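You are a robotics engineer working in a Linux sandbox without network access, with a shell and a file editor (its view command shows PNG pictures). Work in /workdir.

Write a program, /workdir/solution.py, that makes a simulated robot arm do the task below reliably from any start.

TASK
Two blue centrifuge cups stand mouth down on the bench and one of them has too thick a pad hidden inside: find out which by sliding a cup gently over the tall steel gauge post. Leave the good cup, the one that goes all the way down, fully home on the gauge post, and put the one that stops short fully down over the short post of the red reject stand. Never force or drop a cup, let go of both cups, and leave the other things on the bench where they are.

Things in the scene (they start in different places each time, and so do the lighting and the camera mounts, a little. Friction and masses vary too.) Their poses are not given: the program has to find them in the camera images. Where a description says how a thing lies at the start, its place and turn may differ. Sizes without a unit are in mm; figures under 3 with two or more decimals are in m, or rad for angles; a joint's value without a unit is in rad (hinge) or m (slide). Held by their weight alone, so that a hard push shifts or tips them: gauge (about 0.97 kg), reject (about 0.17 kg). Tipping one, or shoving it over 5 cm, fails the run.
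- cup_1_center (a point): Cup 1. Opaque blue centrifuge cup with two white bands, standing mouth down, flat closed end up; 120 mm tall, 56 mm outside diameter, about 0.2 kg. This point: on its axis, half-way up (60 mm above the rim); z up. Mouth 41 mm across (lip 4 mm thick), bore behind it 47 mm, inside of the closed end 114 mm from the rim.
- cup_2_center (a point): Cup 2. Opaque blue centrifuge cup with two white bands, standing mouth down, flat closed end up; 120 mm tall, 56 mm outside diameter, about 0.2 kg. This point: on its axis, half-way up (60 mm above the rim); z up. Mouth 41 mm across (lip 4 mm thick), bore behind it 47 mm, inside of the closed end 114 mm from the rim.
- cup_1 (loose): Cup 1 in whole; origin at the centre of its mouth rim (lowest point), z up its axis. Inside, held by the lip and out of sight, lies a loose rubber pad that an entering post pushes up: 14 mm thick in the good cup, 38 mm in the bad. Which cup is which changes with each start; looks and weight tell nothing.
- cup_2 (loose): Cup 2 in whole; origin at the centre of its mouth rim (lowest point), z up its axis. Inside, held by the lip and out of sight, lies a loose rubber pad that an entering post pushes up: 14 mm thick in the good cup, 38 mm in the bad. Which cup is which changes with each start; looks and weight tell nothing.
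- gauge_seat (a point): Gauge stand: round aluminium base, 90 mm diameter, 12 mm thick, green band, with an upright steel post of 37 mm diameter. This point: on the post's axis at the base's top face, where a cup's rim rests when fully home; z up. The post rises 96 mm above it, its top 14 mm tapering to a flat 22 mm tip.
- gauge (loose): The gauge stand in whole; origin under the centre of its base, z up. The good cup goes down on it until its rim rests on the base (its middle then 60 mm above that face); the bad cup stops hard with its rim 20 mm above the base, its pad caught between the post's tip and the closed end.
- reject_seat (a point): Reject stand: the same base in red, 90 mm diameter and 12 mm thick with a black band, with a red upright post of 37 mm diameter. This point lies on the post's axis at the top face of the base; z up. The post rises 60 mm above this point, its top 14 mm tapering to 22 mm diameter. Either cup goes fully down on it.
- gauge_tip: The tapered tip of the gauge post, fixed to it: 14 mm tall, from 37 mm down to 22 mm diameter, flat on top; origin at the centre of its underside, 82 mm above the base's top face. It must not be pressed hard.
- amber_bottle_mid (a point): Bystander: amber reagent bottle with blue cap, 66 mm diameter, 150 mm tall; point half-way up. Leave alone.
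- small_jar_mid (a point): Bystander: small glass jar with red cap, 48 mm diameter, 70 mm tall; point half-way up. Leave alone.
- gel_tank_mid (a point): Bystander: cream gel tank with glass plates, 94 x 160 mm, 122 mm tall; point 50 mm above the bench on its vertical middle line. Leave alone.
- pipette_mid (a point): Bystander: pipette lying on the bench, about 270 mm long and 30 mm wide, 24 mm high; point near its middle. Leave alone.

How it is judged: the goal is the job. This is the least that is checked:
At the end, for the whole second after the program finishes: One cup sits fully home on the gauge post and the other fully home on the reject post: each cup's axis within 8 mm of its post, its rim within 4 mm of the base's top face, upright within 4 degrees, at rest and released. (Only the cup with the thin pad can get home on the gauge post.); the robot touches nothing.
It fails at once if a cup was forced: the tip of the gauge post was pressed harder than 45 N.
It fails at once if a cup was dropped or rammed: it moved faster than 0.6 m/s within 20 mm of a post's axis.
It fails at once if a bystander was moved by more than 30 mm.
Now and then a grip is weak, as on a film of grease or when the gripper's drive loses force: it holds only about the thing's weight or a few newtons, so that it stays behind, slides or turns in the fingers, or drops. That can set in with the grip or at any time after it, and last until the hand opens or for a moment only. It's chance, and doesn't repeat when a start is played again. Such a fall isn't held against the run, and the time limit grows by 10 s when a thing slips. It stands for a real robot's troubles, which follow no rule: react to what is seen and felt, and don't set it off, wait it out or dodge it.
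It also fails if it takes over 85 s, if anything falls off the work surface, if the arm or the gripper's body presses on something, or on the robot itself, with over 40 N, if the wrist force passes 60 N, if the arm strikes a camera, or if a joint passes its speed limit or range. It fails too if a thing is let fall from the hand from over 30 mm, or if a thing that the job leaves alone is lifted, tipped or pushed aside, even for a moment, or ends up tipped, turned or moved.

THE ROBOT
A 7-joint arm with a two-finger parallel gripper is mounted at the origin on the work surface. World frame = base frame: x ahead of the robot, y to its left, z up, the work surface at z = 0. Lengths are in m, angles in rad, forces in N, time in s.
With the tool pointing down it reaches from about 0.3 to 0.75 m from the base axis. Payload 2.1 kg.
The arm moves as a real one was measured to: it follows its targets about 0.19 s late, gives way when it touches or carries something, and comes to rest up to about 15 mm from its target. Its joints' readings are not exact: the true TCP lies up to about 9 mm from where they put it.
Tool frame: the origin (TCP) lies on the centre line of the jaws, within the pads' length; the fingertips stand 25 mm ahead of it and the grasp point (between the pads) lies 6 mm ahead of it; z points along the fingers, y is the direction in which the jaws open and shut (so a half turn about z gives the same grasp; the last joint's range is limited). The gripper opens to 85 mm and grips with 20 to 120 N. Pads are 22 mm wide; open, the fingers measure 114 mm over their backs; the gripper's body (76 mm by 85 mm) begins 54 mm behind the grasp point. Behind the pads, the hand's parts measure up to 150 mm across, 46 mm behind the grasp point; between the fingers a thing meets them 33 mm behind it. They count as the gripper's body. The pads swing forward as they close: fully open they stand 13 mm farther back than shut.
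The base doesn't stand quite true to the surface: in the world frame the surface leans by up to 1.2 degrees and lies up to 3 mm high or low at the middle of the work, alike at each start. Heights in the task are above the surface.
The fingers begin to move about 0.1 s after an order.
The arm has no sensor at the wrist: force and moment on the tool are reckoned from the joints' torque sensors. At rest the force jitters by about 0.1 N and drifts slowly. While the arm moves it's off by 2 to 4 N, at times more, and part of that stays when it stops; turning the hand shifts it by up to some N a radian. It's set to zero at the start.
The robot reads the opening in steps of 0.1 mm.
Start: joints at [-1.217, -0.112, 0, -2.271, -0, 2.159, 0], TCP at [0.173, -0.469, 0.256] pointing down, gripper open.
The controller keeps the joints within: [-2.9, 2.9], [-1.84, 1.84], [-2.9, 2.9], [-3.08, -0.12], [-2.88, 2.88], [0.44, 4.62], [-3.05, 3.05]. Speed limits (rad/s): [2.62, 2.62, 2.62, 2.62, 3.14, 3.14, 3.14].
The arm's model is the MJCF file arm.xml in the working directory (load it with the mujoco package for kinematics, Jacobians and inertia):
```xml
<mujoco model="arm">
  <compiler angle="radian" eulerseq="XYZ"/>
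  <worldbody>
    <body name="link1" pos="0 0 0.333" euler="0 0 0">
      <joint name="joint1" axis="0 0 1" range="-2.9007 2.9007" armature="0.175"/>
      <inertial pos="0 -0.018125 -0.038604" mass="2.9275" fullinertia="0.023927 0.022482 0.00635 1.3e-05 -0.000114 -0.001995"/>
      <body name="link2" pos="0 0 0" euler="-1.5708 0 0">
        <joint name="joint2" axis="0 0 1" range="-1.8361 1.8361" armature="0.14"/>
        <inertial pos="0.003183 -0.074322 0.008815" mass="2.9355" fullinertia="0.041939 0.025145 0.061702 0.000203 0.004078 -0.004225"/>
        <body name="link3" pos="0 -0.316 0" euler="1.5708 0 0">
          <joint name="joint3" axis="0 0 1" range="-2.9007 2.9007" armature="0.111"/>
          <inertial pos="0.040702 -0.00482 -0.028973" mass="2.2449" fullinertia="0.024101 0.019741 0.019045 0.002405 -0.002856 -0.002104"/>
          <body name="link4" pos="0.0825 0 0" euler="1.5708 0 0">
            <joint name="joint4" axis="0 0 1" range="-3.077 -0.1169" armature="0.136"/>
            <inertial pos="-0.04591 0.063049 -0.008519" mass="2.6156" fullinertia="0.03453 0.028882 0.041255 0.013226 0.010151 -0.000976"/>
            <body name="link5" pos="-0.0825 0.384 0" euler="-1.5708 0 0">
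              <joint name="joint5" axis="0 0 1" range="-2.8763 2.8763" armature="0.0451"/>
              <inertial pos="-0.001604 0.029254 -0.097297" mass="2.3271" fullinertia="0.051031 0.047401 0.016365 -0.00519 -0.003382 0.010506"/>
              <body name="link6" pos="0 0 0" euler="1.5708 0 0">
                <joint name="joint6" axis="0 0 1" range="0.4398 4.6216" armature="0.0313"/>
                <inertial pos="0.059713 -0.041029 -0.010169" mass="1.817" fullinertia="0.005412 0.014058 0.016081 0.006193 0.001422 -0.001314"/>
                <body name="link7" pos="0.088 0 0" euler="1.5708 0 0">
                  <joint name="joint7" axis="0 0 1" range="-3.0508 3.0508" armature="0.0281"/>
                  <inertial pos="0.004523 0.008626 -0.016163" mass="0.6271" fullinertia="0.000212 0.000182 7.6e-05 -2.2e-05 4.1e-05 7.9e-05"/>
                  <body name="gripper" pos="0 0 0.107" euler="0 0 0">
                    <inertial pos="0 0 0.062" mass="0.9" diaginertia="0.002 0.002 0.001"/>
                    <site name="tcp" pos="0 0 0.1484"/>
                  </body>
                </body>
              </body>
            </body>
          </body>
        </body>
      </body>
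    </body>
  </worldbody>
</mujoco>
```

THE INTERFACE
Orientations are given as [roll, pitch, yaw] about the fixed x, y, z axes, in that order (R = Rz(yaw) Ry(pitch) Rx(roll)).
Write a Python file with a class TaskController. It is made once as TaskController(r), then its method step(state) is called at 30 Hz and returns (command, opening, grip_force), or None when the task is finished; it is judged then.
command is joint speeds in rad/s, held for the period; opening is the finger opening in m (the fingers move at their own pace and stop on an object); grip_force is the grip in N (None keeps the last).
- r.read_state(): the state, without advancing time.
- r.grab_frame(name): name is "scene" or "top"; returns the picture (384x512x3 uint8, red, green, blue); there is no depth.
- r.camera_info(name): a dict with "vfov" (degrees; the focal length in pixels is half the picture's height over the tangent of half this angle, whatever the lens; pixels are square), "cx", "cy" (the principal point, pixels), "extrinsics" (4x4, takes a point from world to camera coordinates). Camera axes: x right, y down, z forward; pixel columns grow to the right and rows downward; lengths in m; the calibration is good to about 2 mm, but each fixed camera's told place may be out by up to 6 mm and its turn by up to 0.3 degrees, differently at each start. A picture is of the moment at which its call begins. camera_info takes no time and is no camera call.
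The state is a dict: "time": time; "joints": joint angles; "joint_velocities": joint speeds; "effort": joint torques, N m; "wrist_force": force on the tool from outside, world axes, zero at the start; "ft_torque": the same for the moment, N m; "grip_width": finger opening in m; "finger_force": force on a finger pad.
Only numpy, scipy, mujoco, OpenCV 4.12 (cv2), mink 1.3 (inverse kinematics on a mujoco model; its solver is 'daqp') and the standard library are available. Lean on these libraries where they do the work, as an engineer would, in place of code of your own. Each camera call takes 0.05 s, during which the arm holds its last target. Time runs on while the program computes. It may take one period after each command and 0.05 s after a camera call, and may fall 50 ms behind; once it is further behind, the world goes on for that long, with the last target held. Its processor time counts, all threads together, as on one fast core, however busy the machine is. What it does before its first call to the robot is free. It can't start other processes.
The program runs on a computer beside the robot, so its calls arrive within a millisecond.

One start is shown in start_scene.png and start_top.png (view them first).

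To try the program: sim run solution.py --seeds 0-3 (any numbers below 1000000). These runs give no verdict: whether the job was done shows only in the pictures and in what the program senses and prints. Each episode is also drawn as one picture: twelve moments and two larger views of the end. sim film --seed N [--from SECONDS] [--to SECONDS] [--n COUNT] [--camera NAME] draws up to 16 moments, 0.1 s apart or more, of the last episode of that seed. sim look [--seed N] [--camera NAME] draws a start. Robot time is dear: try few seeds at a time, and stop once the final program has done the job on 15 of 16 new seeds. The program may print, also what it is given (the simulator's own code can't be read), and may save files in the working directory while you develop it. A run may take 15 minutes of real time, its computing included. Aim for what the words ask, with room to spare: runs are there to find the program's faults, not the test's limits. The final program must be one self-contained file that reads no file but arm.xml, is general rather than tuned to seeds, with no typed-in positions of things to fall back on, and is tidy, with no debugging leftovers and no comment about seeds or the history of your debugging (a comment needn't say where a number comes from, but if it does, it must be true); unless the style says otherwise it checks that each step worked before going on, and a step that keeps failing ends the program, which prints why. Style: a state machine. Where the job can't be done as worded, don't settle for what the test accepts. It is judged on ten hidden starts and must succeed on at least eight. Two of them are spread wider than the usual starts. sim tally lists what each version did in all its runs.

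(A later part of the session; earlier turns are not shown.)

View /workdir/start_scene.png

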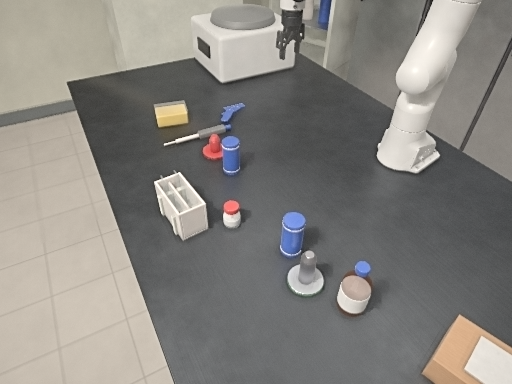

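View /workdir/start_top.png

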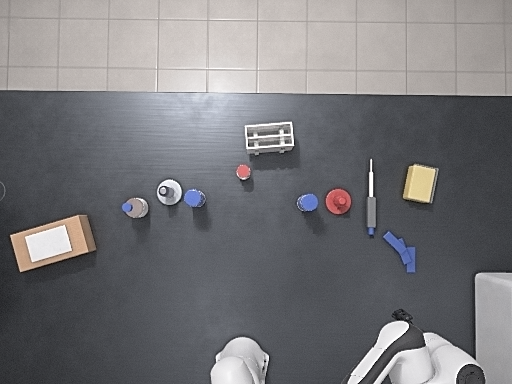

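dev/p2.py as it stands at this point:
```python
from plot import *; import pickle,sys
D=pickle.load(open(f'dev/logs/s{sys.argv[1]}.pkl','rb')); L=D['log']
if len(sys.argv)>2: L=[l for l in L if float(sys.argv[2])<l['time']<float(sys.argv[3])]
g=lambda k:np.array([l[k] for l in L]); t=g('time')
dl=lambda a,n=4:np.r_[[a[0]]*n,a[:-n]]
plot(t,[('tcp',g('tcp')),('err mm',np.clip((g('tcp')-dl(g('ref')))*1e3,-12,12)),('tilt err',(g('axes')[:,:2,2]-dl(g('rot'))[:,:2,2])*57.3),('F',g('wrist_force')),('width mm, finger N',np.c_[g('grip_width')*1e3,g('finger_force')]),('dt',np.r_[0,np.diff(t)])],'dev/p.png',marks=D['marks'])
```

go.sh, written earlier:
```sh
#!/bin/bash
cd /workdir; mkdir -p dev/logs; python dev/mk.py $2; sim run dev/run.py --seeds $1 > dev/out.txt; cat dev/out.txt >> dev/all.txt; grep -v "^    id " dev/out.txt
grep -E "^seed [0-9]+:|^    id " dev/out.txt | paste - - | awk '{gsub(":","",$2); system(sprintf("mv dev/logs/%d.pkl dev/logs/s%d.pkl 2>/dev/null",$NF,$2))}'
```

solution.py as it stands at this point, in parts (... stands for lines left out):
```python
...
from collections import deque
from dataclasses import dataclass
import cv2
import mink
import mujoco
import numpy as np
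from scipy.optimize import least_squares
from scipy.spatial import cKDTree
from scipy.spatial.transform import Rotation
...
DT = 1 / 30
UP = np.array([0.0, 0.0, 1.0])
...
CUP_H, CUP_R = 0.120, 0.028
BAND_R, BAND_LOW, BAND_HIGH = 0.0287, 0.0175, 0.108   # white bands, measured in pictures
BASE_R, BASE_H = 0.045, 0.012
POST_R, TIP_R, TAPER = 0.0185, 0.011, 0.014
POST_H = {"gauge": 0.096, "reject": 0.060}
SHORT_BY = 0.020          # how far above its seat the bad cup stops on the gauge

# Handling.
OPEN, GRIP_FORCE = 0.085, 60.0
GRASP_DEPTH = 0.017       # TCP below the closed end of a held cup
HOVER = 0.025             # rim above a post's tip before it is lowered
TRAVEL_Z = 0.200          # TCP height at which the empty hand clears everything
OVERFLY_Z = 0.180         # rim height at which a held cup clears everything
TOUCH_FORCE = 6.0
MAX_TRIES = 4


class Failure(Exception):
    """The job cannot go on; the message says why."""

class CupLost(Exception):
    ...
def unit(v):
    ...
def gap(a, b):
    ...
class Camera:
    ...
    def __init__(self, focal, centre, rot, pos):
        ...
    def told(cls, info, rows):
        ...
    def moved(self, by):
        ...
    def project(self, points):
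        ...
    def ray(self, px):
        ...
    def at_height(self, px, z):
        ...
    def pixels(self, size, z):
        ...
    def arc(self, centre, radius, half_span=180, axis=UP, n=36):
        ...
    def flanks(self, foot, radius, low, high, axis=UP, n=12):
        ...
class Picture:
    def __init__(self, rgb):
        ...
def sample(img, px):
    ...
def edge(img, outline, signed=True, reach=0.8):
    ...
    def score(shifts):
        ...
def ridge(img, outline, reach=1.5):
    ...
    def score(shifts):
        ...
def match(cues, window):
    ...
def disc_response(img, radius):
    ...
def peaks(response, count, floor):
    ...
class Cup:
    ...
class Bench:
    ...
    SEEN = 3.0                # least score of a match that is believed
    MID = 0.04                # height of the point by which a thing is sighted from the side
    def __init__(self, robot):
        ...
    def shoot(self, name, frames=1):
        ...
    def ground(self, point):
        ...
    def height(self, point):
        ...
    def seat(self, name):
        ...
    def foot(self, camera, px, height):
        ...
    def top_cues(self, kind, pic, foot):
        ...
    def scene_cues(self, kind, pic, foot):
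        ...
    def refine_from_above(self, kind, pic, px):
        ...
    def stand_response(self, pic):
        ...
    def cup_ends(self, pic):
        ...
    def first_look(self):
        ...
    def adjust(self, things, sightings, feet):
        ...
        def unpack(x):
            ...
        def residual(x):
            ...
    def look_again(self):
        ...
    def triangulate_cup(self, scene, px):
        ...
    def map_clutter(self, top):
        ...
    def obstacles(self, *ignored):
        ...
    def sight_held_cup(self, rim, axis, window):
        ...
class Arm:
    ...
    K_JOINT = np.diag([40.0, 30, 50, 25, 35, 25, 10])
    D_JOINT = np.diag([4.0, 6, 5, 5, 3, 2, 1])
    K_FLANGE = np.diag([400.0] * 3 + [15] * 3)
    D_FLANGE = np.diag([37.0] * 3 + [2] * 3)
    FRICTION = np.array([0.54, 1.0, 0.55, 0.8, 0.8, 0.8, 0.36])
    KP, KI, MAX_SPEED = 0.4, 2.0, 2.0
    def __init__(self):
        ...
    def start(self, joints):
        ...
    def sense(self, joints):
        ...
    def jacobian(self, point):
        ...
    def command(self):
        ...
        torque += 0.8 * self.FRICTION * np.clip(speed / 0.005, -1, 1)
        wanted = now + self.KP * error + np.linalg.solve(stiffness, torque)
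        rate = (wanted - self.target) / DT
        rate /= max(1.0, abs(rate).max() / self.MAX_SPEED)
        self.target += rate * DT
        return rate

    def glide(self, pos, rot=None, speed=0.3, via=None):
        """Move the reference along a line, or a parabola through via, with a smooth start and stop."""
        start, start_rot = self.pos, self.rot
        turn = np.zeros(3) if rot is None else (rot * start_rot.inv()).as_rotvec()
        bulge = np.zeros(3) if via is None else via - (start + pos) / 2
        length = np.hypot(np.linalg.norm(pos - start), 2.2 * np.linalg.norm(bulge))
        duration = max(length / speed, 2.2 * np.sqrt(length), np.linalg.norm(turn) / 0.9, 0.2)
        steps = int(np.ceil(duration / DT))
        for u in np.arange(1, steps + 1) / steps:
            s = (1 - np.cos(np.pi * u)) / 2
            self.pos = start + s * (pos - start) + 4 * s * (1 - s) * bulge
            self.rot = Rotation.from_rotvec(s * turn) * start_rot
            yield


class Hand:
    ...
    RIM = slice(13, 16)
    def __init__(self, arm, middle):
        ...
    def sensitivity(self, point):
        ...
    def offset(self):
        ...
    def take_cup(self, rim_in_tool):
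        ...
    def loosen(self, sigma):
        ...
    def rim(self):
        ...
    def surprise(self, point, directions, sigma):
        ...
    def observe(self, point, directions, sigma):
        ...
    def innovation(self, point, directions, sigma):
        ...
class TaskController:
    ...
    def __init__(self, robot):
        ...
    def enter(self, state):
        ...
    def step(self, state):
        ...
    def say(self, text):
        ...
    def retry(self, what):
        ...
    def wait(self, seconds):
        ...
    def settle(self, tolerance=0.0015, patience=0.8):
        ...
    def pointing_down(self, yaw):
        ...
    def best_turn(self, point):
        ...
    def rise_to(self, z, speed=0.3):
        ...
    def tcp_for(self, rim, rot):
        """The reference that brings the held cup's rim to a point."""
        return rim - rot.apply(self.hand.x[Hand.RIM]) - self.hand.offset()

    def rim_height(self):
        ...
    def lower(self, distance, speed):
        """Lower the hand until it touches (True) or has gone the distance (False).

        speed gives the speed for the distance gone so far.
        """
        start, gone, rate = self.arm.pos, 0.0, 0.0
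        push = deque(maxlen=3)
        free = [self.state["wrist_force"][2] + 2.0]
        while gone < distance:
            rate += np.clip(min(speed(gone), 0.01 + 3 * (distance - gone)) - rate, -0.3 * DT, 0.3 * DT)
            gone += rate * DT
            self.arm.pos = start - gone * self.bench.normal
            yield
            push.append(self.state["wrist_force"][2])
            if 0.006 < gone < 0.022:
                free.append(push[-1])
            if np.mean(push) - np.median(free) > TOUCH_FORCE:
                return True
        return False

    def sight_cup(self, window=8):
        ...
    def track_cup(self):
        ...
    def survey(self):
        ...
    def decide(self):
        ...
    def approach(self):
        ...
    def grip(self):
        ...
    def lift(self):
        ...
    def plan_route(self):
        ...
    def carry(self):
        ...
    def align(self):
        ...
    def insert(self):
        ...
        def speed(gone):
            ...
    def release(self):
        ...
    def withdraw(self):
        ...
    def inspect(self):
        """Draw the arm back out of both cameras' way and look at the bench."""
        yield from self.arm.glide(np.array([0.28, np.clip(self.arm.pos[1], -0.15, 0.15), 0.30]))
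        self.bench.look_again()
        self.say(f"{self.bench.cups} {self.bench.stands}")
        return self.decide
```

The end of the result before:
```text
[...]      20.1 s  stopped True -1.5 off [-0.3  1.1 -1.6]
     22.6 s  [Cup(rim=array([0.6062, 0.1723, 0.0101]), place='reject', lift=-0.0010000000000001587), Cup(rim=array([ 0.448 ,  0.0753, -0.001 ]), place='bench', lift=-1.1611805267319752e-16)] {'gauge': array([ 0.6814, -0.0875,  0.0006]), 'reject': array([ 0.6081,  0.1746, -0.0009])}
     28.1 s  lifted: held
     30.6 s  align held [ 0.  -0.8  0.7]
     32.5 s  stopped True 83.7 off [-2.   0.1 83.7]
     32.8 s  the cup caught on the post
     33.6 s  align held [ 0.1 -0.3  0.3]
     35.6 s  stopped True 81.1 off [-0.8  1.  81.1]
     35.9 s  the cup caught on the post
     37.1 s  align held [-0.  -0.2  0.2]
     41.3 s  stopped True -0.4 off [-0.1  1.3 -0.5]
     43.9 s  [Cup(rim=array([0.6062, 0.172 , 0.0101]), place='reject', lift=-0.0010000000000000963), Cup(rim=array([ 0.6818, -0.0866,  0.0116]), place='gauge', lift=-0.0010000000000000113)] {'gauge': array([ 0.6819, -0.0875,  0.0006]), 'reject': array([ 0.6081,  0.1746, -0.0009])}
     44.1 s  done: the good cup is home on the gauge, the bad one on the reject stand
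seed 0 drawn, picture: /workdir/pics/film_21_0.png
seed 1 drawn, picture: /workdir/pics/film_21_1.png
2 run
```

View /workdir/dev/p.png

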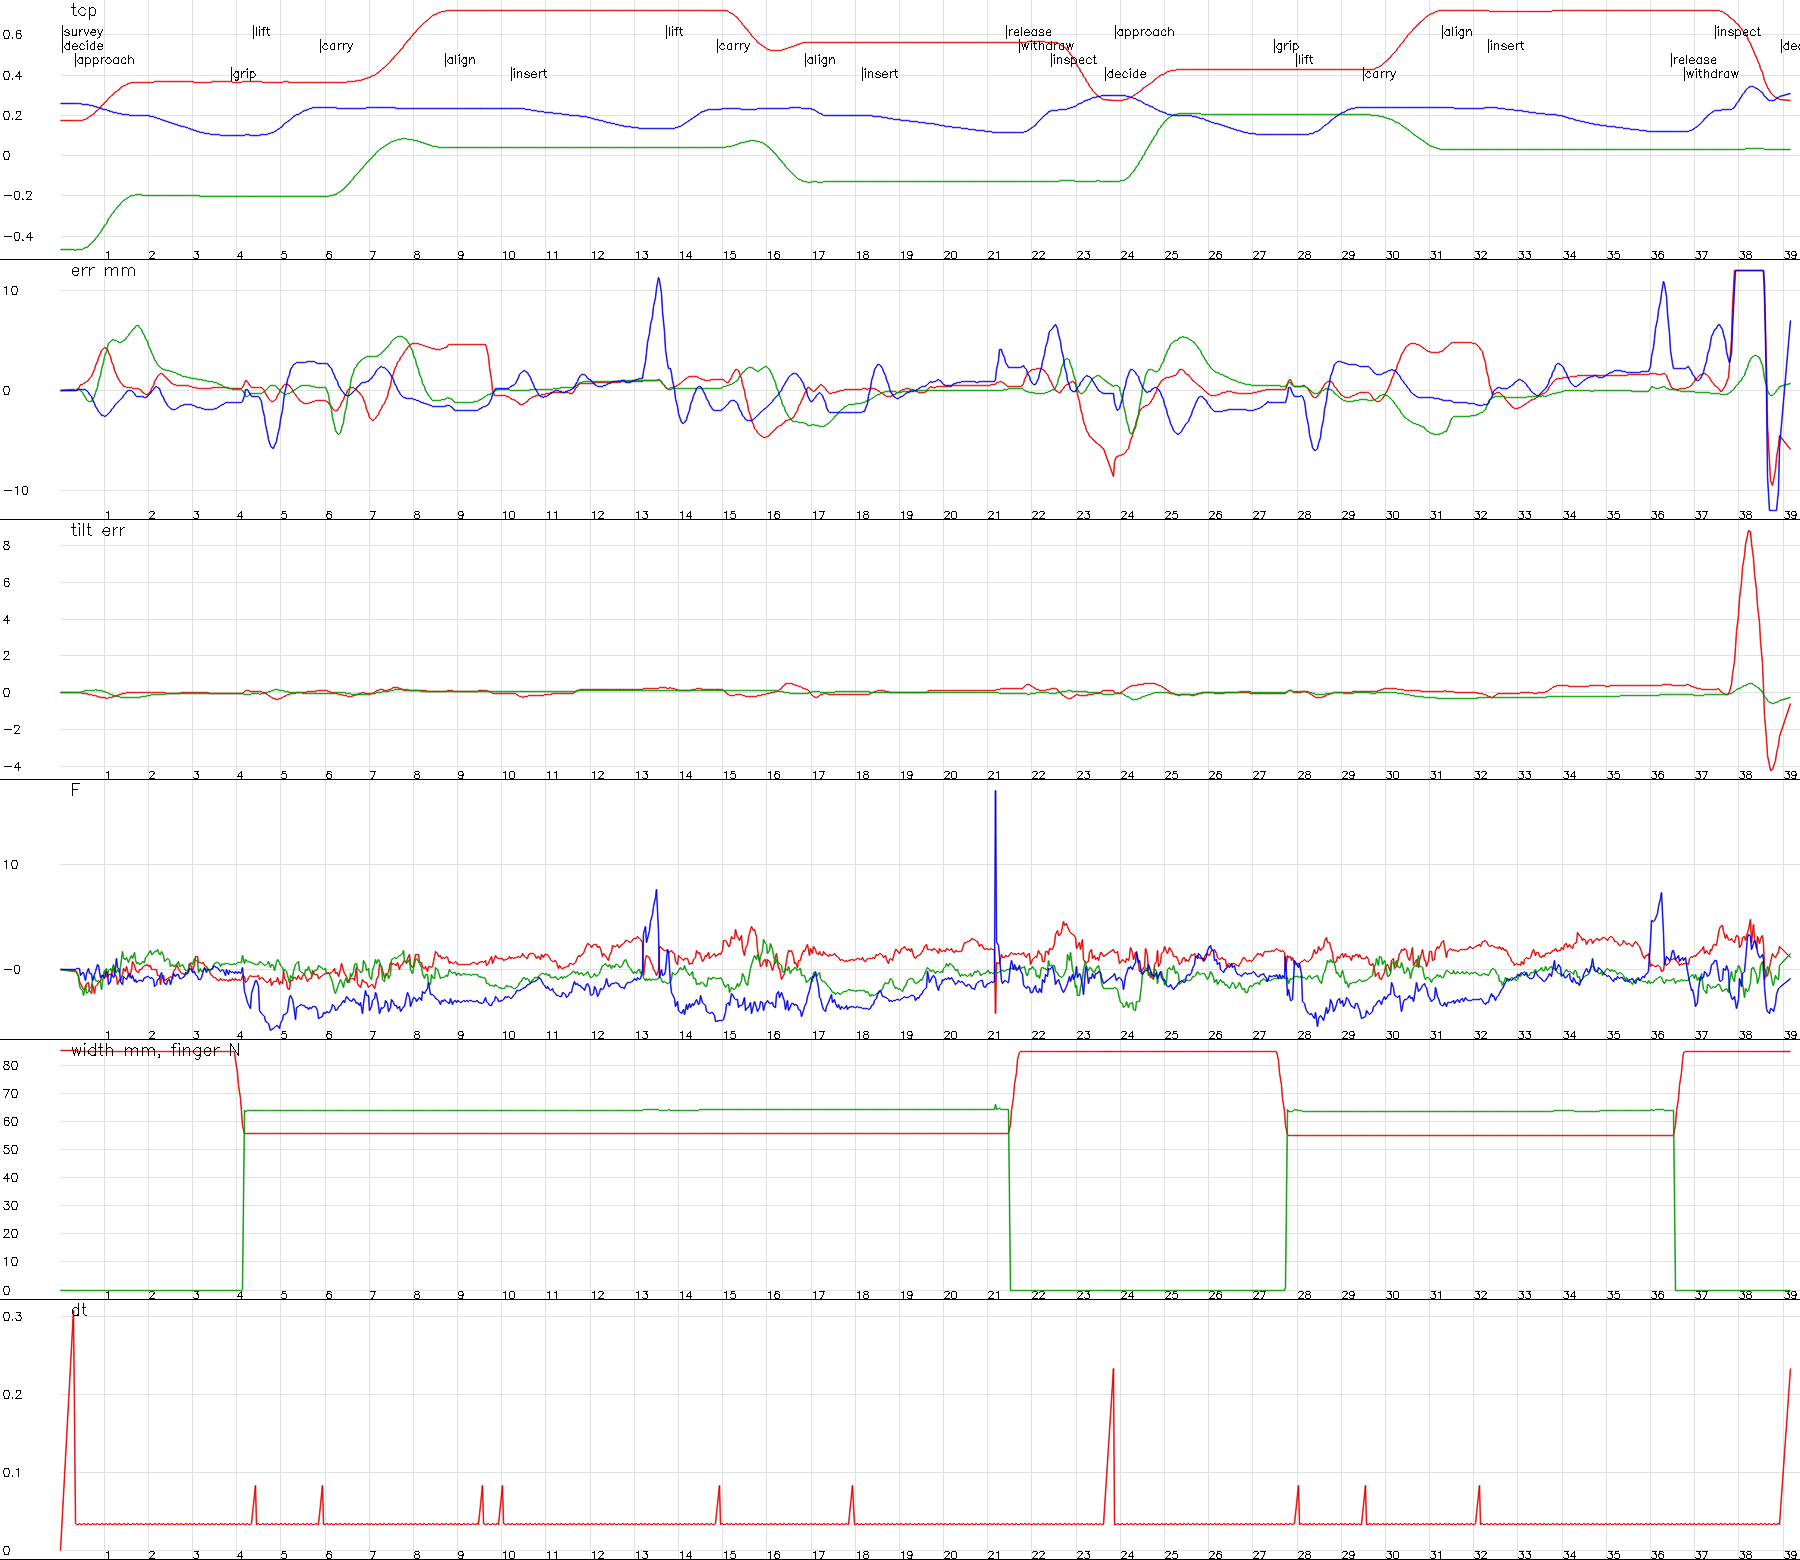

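```bash
cd /workdir; python dev/p2.py 1 25 43
```

View /workdir/dev/p.png

View /workdir/pics/film_21_1.png

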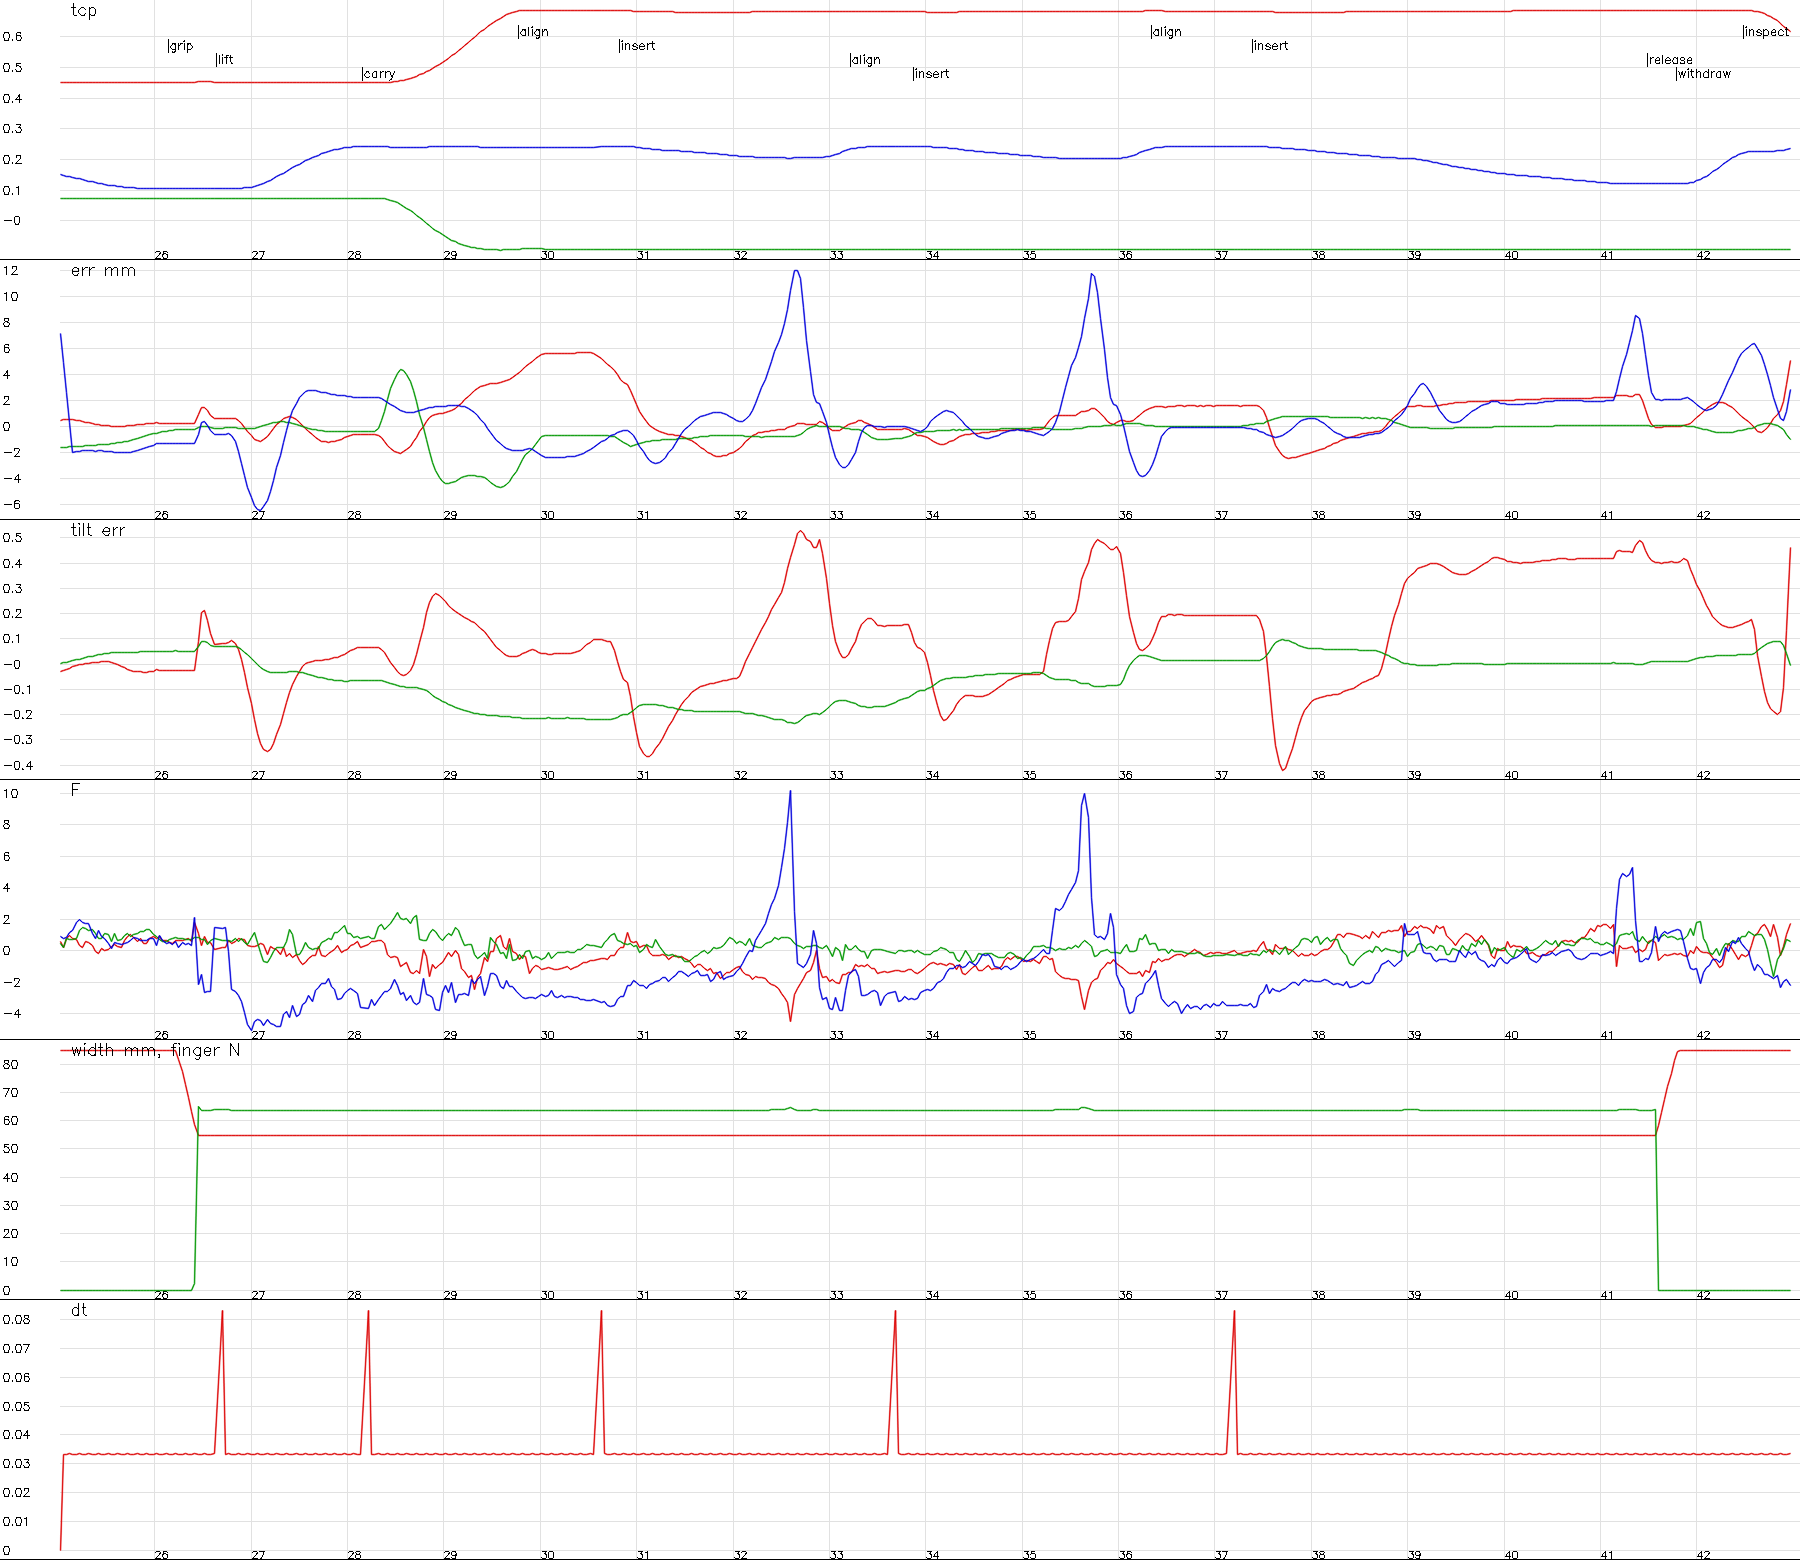

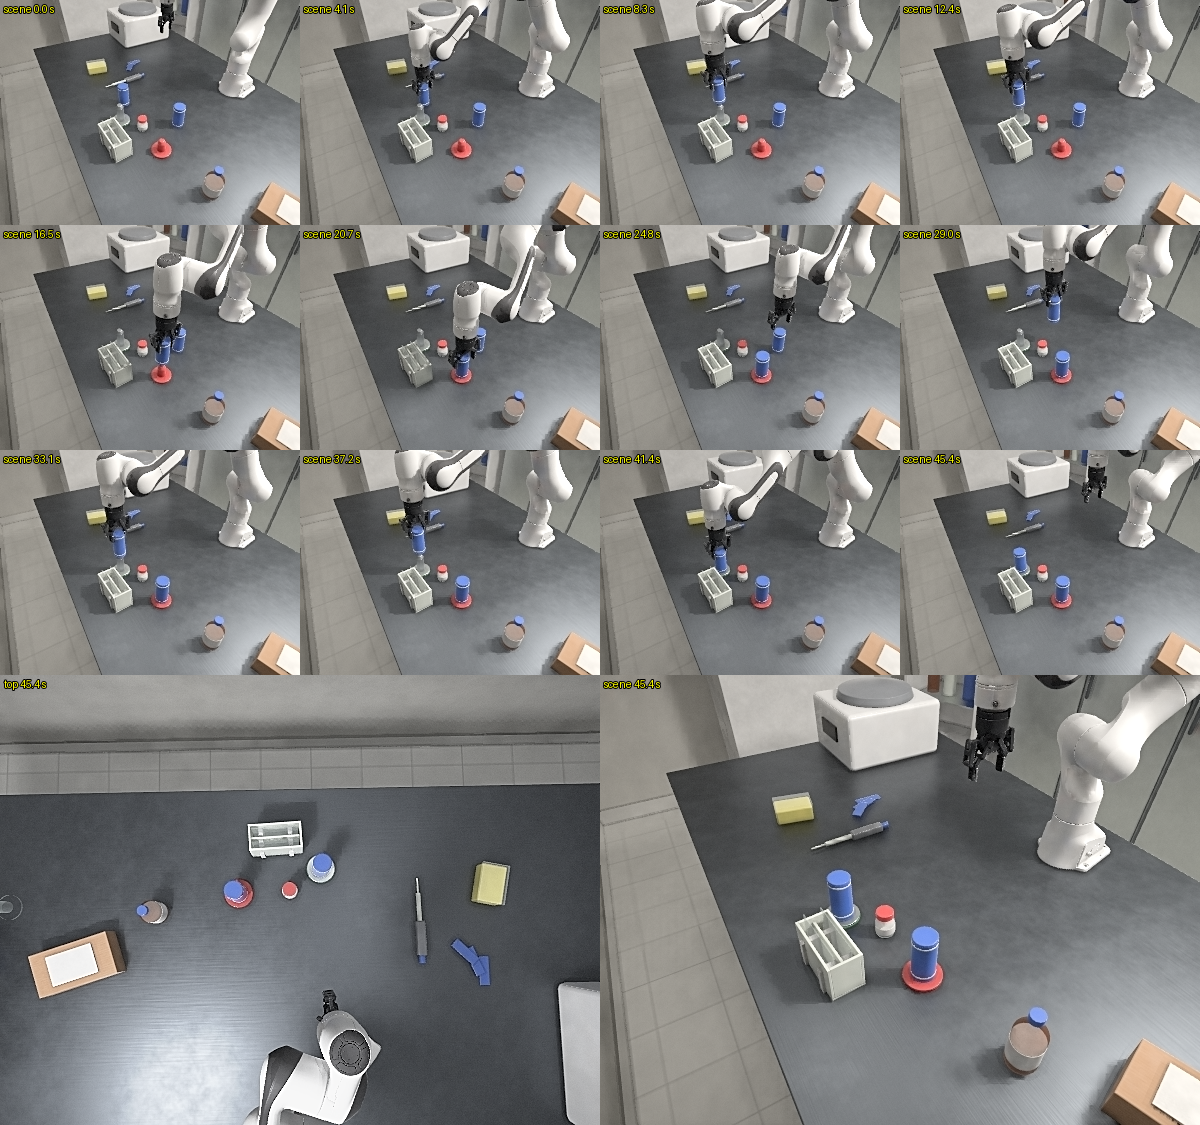

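```bash
cd /workdir; cat > dev/p3.py <<'E'
import pickle,sys,numpy as np
np.set_printoptions(precision=1,suppress=True,linewidth=200)
D=pickle.load(open(f'dev/logs/s{sys.argv[1]}.pkl','rb')); L=D['log']
ref=[l for l in L if l['time']>float(sys.argv[2])][0]
rim=lambda l:l['tcp']+l['axes']@l['x'][13:]
print(ref['x']*1e3, ref['axes'])
for a,b in zip(sys.argv[3::2],sys.argv[4::2]):
  for l in [l for l in L if float(a)<l['time']<float(b)][::2]:
    print(round(l['time'],2),(rim(l)-rim(ref))*1e3,l['wrist_force'],l['ft_torque']*10,round(l['grip_width']*1e3,1))
  print()
E
python dev/p3.py 1 41.3 31.7 32.8 34.9 35.8 38.4 39.5
```

```text
[  2.2   5.1   1.8  -6.5   3.1  -6.1  -0.    1.1   2.    0.2   2.4   1.5   1.   -0.8  -0.3 102.4] [[ 0.1 -1.   0. ]
 [-1.  -0.1 -0. ]
 [ 0.  -0.  -1. ]]
31.73 [-5.6 -0.3 99.4] [-1.3 -0.2 -1.5] [-0.7 -0.1 -0.9] 54.8
31.8 [-5.9 -0.3 97.7] [-1.5  0.2 -1.8] [-0.4  0.1 -1.3] 54.8
31.87 [-5.9 -0.2 95.8] [-1.8  0.2 -1.3] [-0.6  0.2 -1.5] 54.8
31.93 [-5.8 -0.2 93.8] [-1.4  0.6 -1.7] [-0.4 -0.  -1.3] 54.8
32.0 [-5.6 -0.3 91.6] [-1.2  0.7 -1.6] [-0.4 -0.  -1.1] 54.8
32.07 [-5.3 -0.3 89.5] [-1.   0.6 -1.1] [-0.6 -0.2 -1. ] 54.8
32.13 [-4.6 -0.4 87.8] [-1.5  0.4 -0.4] [-0.2 -0.1 -1.3] 54.8
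32.2 [-4.1 -0.4 86.6] [-1.8  0.4 -0. ] [-0.   0.3 -1.5] 54.8
32.27 [-3.8 -0.5 85.9] [-1.7  0.2  1. ] [-0.3  0.5 -1.3] 54.8
32.33 [-3.6 -0.5 85.3] [-1.8  0.4  1.8] [-0.2  0.9 -1.3] 54.8
32.4 [-3.4 -0.5 84.8] [-2.1  0.6  2.9] [-0.2  1.8 -1.4] 54.8
32.47 [-3.3 -0.5 84.4] [-2.4  0.7  4.2] [-0.1  2.2 -1.4] 54.8
32.53 [-3.1 -0.5 83.6] [-3.   0.8  6.5] [ 0.3  3.  -1.8] 54.8
32.6 [-2.7 -0.5 82.7] [-4.5  0.8 10.2] [ 1.   7.3 -1.8] 54.8
32.67 [-2.3 -0.5 83.6] [-2.4  0.3 -0.8] [-0.2  2.6 -1.5] 54.8
32.73 [-2.4 -0.5 84. ] [-1.7  0.1 -1.1] [-0.4 -0.4 -1.6] 54.8

34.92 [-3.8  0.3 94.9] [-0.4 -0.2 -1. ] [-1.2 -0.2 -0.3] 54.8
34.98 [-3.8  0.3 93. ] [-0.5 -0.4 -0.7] [-1.6 -0.  -0.3] 54.8
35.05 [-3.8  0.3 91.1] [-0.6 -0.3 -0.7] [-1.6  0.  -0.4] 54.8
35.12 [-3.8  0.3 89.1] [-0.5  0.2 -0.5] [-1.5 -0.  -0.5] 54.8
35.18 [-3.8  0.3 87.1] [-0.8  0.3 -0.2] [-1.9  0.2 -0.8] 54.8
35.25 [-3.2  0.3 85.3] [-0.4  0.2 -0.2] [-2.  -1.7 -0.7] 54.8
35.32 [-2.5  0.2 83.8] [-0.5  0.1  1.3] [-2.3 -0.4 -0.7] 54.8
35.38 [-2.2  0.1 83.3] [-1.6  0.2  2.6] [-1.7  1.5 -1.1] 54.8
35.45 [-2.2  0.1 83.2] [-1.8  0.1  3.1] [-1.7  1.8 -1.1] 54.8
35.52 [-2.2  0.1 83. ] [-1.8  0.1  3.9] [-1.4  2.3 -1.1] 54.8
35.58 [-2.   0.1 82.2] [-1.9  0.2  5.1] [-0.8  1.3 -1.1] 54.8
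35.65 [-1.6  0.2 81. ] [-3.7  0.6 10. ] [-0.1  7.4 -1.3] 54.8
35.72 [-1.2  0.3 80.8] [-2.   0.3  3.4] [-1.6  3.2 -0.9] 54.8
35.78 [-1.   0.2 81.3] [-1.8 -0.3  0.8] [-2.4  2.2 -1. ] 54.8

38.43 [-4.4  1.1 94.6] [ 1.1 -0.9 -2.3] [-0.5 -0.8  1. ] 54.8
38.5 [-4.2  1.1 92.8] [ 0.9 -0.4 -2.1] [-0.4 -0.6  0.8] 54.8
38.57 [-4.1  1.1 91. ] [ 1.  -0.1 -2.1] [-0.4 -0.7  0.7] 54.8
38.63 [-4.   1.1 89.3] [ 1.2 -0.1 -2. ] [-0.6 -0.7  1. ] 54.8
38.7 [-3.9  1.1 87.5] [ 0.8  0.2 -1.3] [-0.9 -0.7  0.6] 54.8
38.77 [-3.4  1.  85.9] [ 1.2  0.1 -0.8] [-2.1 -2.   0.5] 54.8
38.83 [-2.6  0.8 84.4] [ 1.2  0.  -0.8] [-2.2 -2.3  0.3] 54.8
38.9 [-2.   0.6 83.1] [ 1.3 -0.1 -0.8] [-2.6 -3.1  0.5] 54.8
38.97 [-1.4  0.4 81.7] [0.9 0.  1.7] [-2.2 -1.   0.6] 54.8
39.03 [-1.2  0.2 80.8] [ 1.2 -0.1  1. ] [-2.8 -2.5  0.5] 54.8
39.1 [-1.1  0.2 79.4] [1.4 0.4 1.2] [-2.4 -2.9  0.3] 54.8
39.17 [-1.1  0.2 76.3] [ 1.5  0.3 -0.1] [-3.3 -3.7  0.4] 54.8
39.23 [-1.1  0.1 72. ] [ 1.4  0.3 -0.2] [-3.  -3.8  0.1] 54.8
39.3 [-1.   0.1 67.4] [ 1.6 -0.  -0.7] [-2.6 -4.2  0.4] 54.8
39.37 [-1.   0.1 62.9] [ 1.5  0.2 -0.6] [-2.7 -4.2  0.3] 54.8
39.43 [-0.9  0.1 58.7] [ 0.8 -0.2 -0.7] [-3.  -3.8 -0.4] 54.8
```

```bash
cd /workdir; python - <<'E'
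s=open('solution.py').read()
s=s.replace('''        return rim - rot.apply(self.hand.x[Hand.RIM]) - self.hand.offset()
''','''        in_tool = self.hand.x[Hand.RIM]
        offset = self.hand.rim()[0] - self.arm.tcp - self.arm.axes @ in_tool
        return rim - rot.apply(in_tool) - offset
''')
s=s.replace("def glide(self, pos, rot=None, speed=0.3, via=None)","def glide(self, pos, rot=None, speed=0.24, via=None)")
s=s.replace("if np.mean(push) - np.median(free) > TOUCH_FORCE:","if min(push) - np.median(free) > TOUCH_FORCE:").replace("TOUCH_FORCE = 6.0","TOUCH_FORCE = 5.0")
s=s.replace('''self.say(f"{self.bench.cups} {self.bench.stands}")''','''self.say(f"{[(c.place,round(c.lift*1e3)) for c in self.bench.cups]} {self.hand.x*1e3}")''')
open('solution.py','w').write(s)
E
sed -i 's/precision=4/precision=1/' dev/mk.py; dev/go.sh 2-9
```

```text
seed 2: ran (36.29 s, 0.07 s of it while the program computed)
  peaks (forces smoothed over 0.04 s; joint_speed as a share of its limit): {'wrist_N': 8.09, 'joint_speed': 0.48}
  printed:
      7.3 s  lifted: held
     11.1 s  align held [ -4.9 -10.8   0.2]
     12.0 s  align held [ 0.1 -0.1 -0. ]
     16.1 s  stopped True -1.7 off [ 0.6 -0.1 -1.7]
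     18.5 s  [('gauge', -2), ('bench', -2)] [  2.7   0.9   2.2  -2.3   2.2  -0.3  -0.   -2.3   4.6   0.   -2.2   0.5   0.    5.5  -0.5 101.8]
     25.1 s  lifted: held
     28.5 s  align held [-0.2 -1.6  2.4]
     32.1 s  stopped True 0.7 off [0.2 0.4 0.7]
     34.8 s  [('gauge', -2), ('reject', 0)] [  3.    1.9   2.1  -5.1   3.   -2.1  -0.   -0.2   5.2   0.2   2.4  -0.    0.    1.    0.2 101.6]
     35.0 s  done: the good cup is home on the gauge, the bad one on the reject stand
seed 3: ran (36.11 s, 0.11 s of it while the program computed)
  peaks (forces smoothed over 0.04 s; joint_speed as a share of its limit): {'wrist_N': 9.7, 'joint_speed': 0.51}
  printed:
      6.2 s  lifted: held
      7.9 s  align held [ 0.5 -0.7 -0. ]
     11.3 s  stopped True 20.4 off [-0.3  0.7 20.4]
     12.7 s  lifted: held
     14.8 s  align held [ 0.7  0.7 -0.3]
     18.3 s  stopped True 0.6 off [1.1 0.6 0.6]
     20.9 s  [('reject', -3), ('bench', -1)] [  1.5   0.1   1.   -1.8   1.3  -0.8  -0.   -0.8  -0.3   0.1   0.7  -0.2   1.7   1.5   0.1 101.5]
     26.4 s  lifted: held
     28.1 s  align held [-0.1 -0.6  0.3]
     32.2 s  stopped True -0.1 off [-0.3  1.  -0.1]
     34.6 s  [('reject', -3), ('gauge', 0)] [  1.9   1.    1.3  -3.4   2.5  -1.5   0.   -0.8  -0.4   0.1  -0.1   0.2   2.1  -0.    0.3 101.5]
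     34.8 s  done: the good cup is home on the gauge, the bad one on the reject stand
seed 4: ran (34.25 s)
  peaks (forces smoothed over 0.04 s; joint_speed as a share of its limit): {'wrist_N': 8.14, 'joint_speed': 0.48}
  printed:
      7.1 s  lifted: held
      9.2 s  align held [-1.9 -4.7  1. ]
      9.6 s  align held [-0.2 -0.6  0.1]
     13.8 s  stopped True 1.0 off [0.  0.7 1. ]
     16.9 s  [('gauge', 1), ('bench', -1)] [ 3.7  3.2  3.2 -2.6  2.3 -0.9 -0.  -2.5  2.   0.1 -1.6  2.3  2.3  7.5 -0.3 99.9]
     22.9 s  lifted: held
     26.3 s  align held [ 0.5 -0.9  1.3]
     29.9 s  stopped True 0.7 off [0.2 0.1 0.7]
     32.7 s  [('reject', 0), ('gauge', -2)] [  3.2   4.    2.3  -4.9   2.7  -2.6  -0.   -1.4   2.1   0.2   0.9   2.2   1.7   0.6   0.5 101.5]
     33.0 s  done: the good cup is home on the gauge, the bad one on the reject stand
seed 5: ran (37.98 s, 0.08 s of it while the program computed)
  peaks (forces smoothed over 0.04 s; joint_speed as a share of its limit): {'wrist_N': 8.29, 'joint_speed': 0.52}
  printed:
      6.7 s  lifted: held
      8.3 s  align held [-0.1  0.4 -0.1]
     11.7 s  stopped True 18.9 off [ 0.9 -0.1 18.9]
     13.5 s  lifted: held
     16.0 s  align held [ 1.5  0.8 -0.4]
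     19.6 s  stopped True -1.1 off [ 0.9  0.2 -1.1]
     22.4 s  [('reject', -2), ('bench', -1)] [  0.8   0.5   0.7  -1.9   0.6  -1.    0.   -0.3  -0.2   0.1   1.4  -0.    0.9   1.9   0.  101.1]
     28.0 s  lifted: held
     29.8 s  align held [-0.3 -0.8  0.4]
     34.0 s  stopped True -0.3 off [ 0.1 -0.1 -0.3]
     36.5 s  [('reject', -1), ('gauge', 1)] [  1.4   1.4   0.8  -4.    2.1  -1.6   0.    0.3  -0.1   0.1   1.    0.5   1.4   0.5   0.1 101.3]
     36.7 s  done: the good cup is home on the gauge, the bad one on the reject stand
seed 6: ran (32.35 s, 0.05 s of it while the program computed)
  peaks (forces smoothed over 0.04 s; joint_speed as a share of its limit): {'wrist_N': 7.86, 'joint_speed': 0.49}
  printed:
      6.6 s  lifted: held
      9.3 s  align held [ 1.3  1.2 -1. ]
     13.6 s  stopped True 1.1 off [1.6 1.8 1.1]
     16.4 s  [('gauge', 0), ('bench', -2)] [  0.9  -0.4   0.7  -1.3   0.5  -1.   -0.    0.4   0.1   0.    2.2  -0.7   0.8   1.4  -0.1 101.8]
     22.5 s  lifted: held
     24.2 s  align held [-0.4 -0.7  0.2]
     27.8 s  stopped True -2.0 off [ 0.6  0.2 -2. ]
     30.8 s  [('gauge', 1), ('reject', -1)] [  2.    0.4   1.4  -2.5   1.3  -1.6  -0.    0.2   2.2   0.1   2.4  -0.4   0.6   0.5  -0.3 101.5]
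     31.1 s  done: the good cup is home on the gauge, the bad one on the reject stand
seed 7: ran (41.46 s, 0.07 s of it while the program computed)
  peaks (forces smoothed over 0.04 s; joint_speed as a share of its limit): {'wrist_N': 7.93, 'joint_speed': 0.5}
  printed:
      6.8 s  lifted: held
      8.5 s  align held [ 0.5 -0.5  0.3]
     12.0 s  stopped True 20.6 off [ 0.2  0.5 20.6]
     13.8 s  lifted: held
     17.5 s  align held [ 3.7  2.5 -1.1]
     18.3 s  align held [ 0.2  0.5 -0.2]
     21.8 s  stopped True 0.4 off [-0.6  1.4  0.4]
     24.7 s  [('reject', -1), ('bench', 0)] [ 2.3  2.1  2.1 -5.2  1.8 -3.8  0.  -2.1  1.6  0.   4.  -0.2  1.3  6.3  0.3 99.1]
     30.5 s  lifted: held
     32.8 s  align held [ 0.9 -0.7  0.5]
     37.1 s  stopped True -0.1 off [-1.5  0.4 -0.1]
     39.9 s  [('gauge', -1), ('reject', -2)] [  2.7   2.8   1.9  -6.    3.1  -4.1   0.   -1.6   4.    0.1   4.1  -0.    0.3   2.1   0.4 102.2]
     40.2 s  done: the good cup is home on the gauge, the bad one on the reject stand
seed 8: ran (30.37 s, 0.07 s of it while the program computed)
  peaks (forces smoothed over 0.04 s; joint_speed as a share of its limit): {'wrist_N': 9.53, 'joint_speed': 0.49}
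  printed:
      7.0 s  lifted: held
      8.7 s  align held [ 0.6 -0.4 -0. ]
     12.8 s  stopped True 0.3 off [2.6 1.  0.3]
     15.2 s  [('gauge', 0), ('bench', 0)] [  0.7  -1.2  -0.1   0.7   1.9  -0.1   0.   -0.7   0.2  -0.   -1.7  -1.5   0.6   1.2   0.1 102.8]
     20.6 s  lifted: held
     22.5 s  align held [-0.1 -1.6  0.9]
     26.0 s  stopped True 2.9 off [1.1 0.6 2.9]
     28.8 s  [('reject', -1), ('gauge', 0)] [  1.8   0.5   0.5   0.4   3.7  -0.5   0.   -0.9   0.3   0.   -2.3   0.2   1.6  -0.5   0.3 101.8]
     29.1 s  done: the good cup is home on the gauge, the bad one on the reject stand
seed 9: ran (42.06 s, 0.09 s of it while the program computed)
  peaks (forces smoothed over 0.04 s; joint_speed as a share of its limit): {'wrist_N': 8.62, 'joint_speed': 0.48}
  printed:
      7.0 s  lifted: held
      9.2 s  align held [ 5.5 -3.   1.3]
      9.7 s  align held [ 0.2 -0.5  0.3]
     13.0 s  stopped True 21.6 off [ 0.9 -0.1 21.6]
     14.8 s  lifted: held
     17.9 s  align held [-0.5  3.5  0.2]
     18.4 s  align held [-0.2  1.   0. ]
     22.1 s  stopped True -2.4 off [-1.3 -0.1 -2.4]
     24.7 s  [('reject', -1), ('bench', 1)] [ 3.4  4.9  1.5 -5.3  2.9 -3.9  0.   1.3  7.   0.1  2.9  3.1 -0.6 10.8 -0.  98.9]
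     30.7 s  lifted: held
     33.4 s  align held [ 0.2 -0.7  0.5]
     37.5 s  stopped True 2.0 off [-1.5  0.4  2. ]
     40.5 s  [('reject', -1), ('gauge', 1)] [  3.7   4.9   0.8  -5.9   4.   -4.4   0.    2.3   7.8   0.1   3.4   2.7  -0.7  -0.2  -0.  102.7]
     40.8 s  done: the good cup is home on the gauge, the bad one on the reject stand
seed 2 drawn, picture: /workdir/pics/film_29_2.png
seed 3 drawn, picture: /workdir/pics/film_29_3.png
seed 4 drawn, picture: /workdir/pics/film_29_4.png
seed 5 drawn, picture: /workdir/pics/film_29_5.png
seed 6 drawn, picture: /workdir/pics/film_29_6.png
seed 7 drawn, picture: /workdir/pics/film_29_7.png
seed 8 drawn, picture: /workdir/pics/film_29_8.png
seed 9 drawn, picture: /workdir/pics/film_29_9.png
8 run
```

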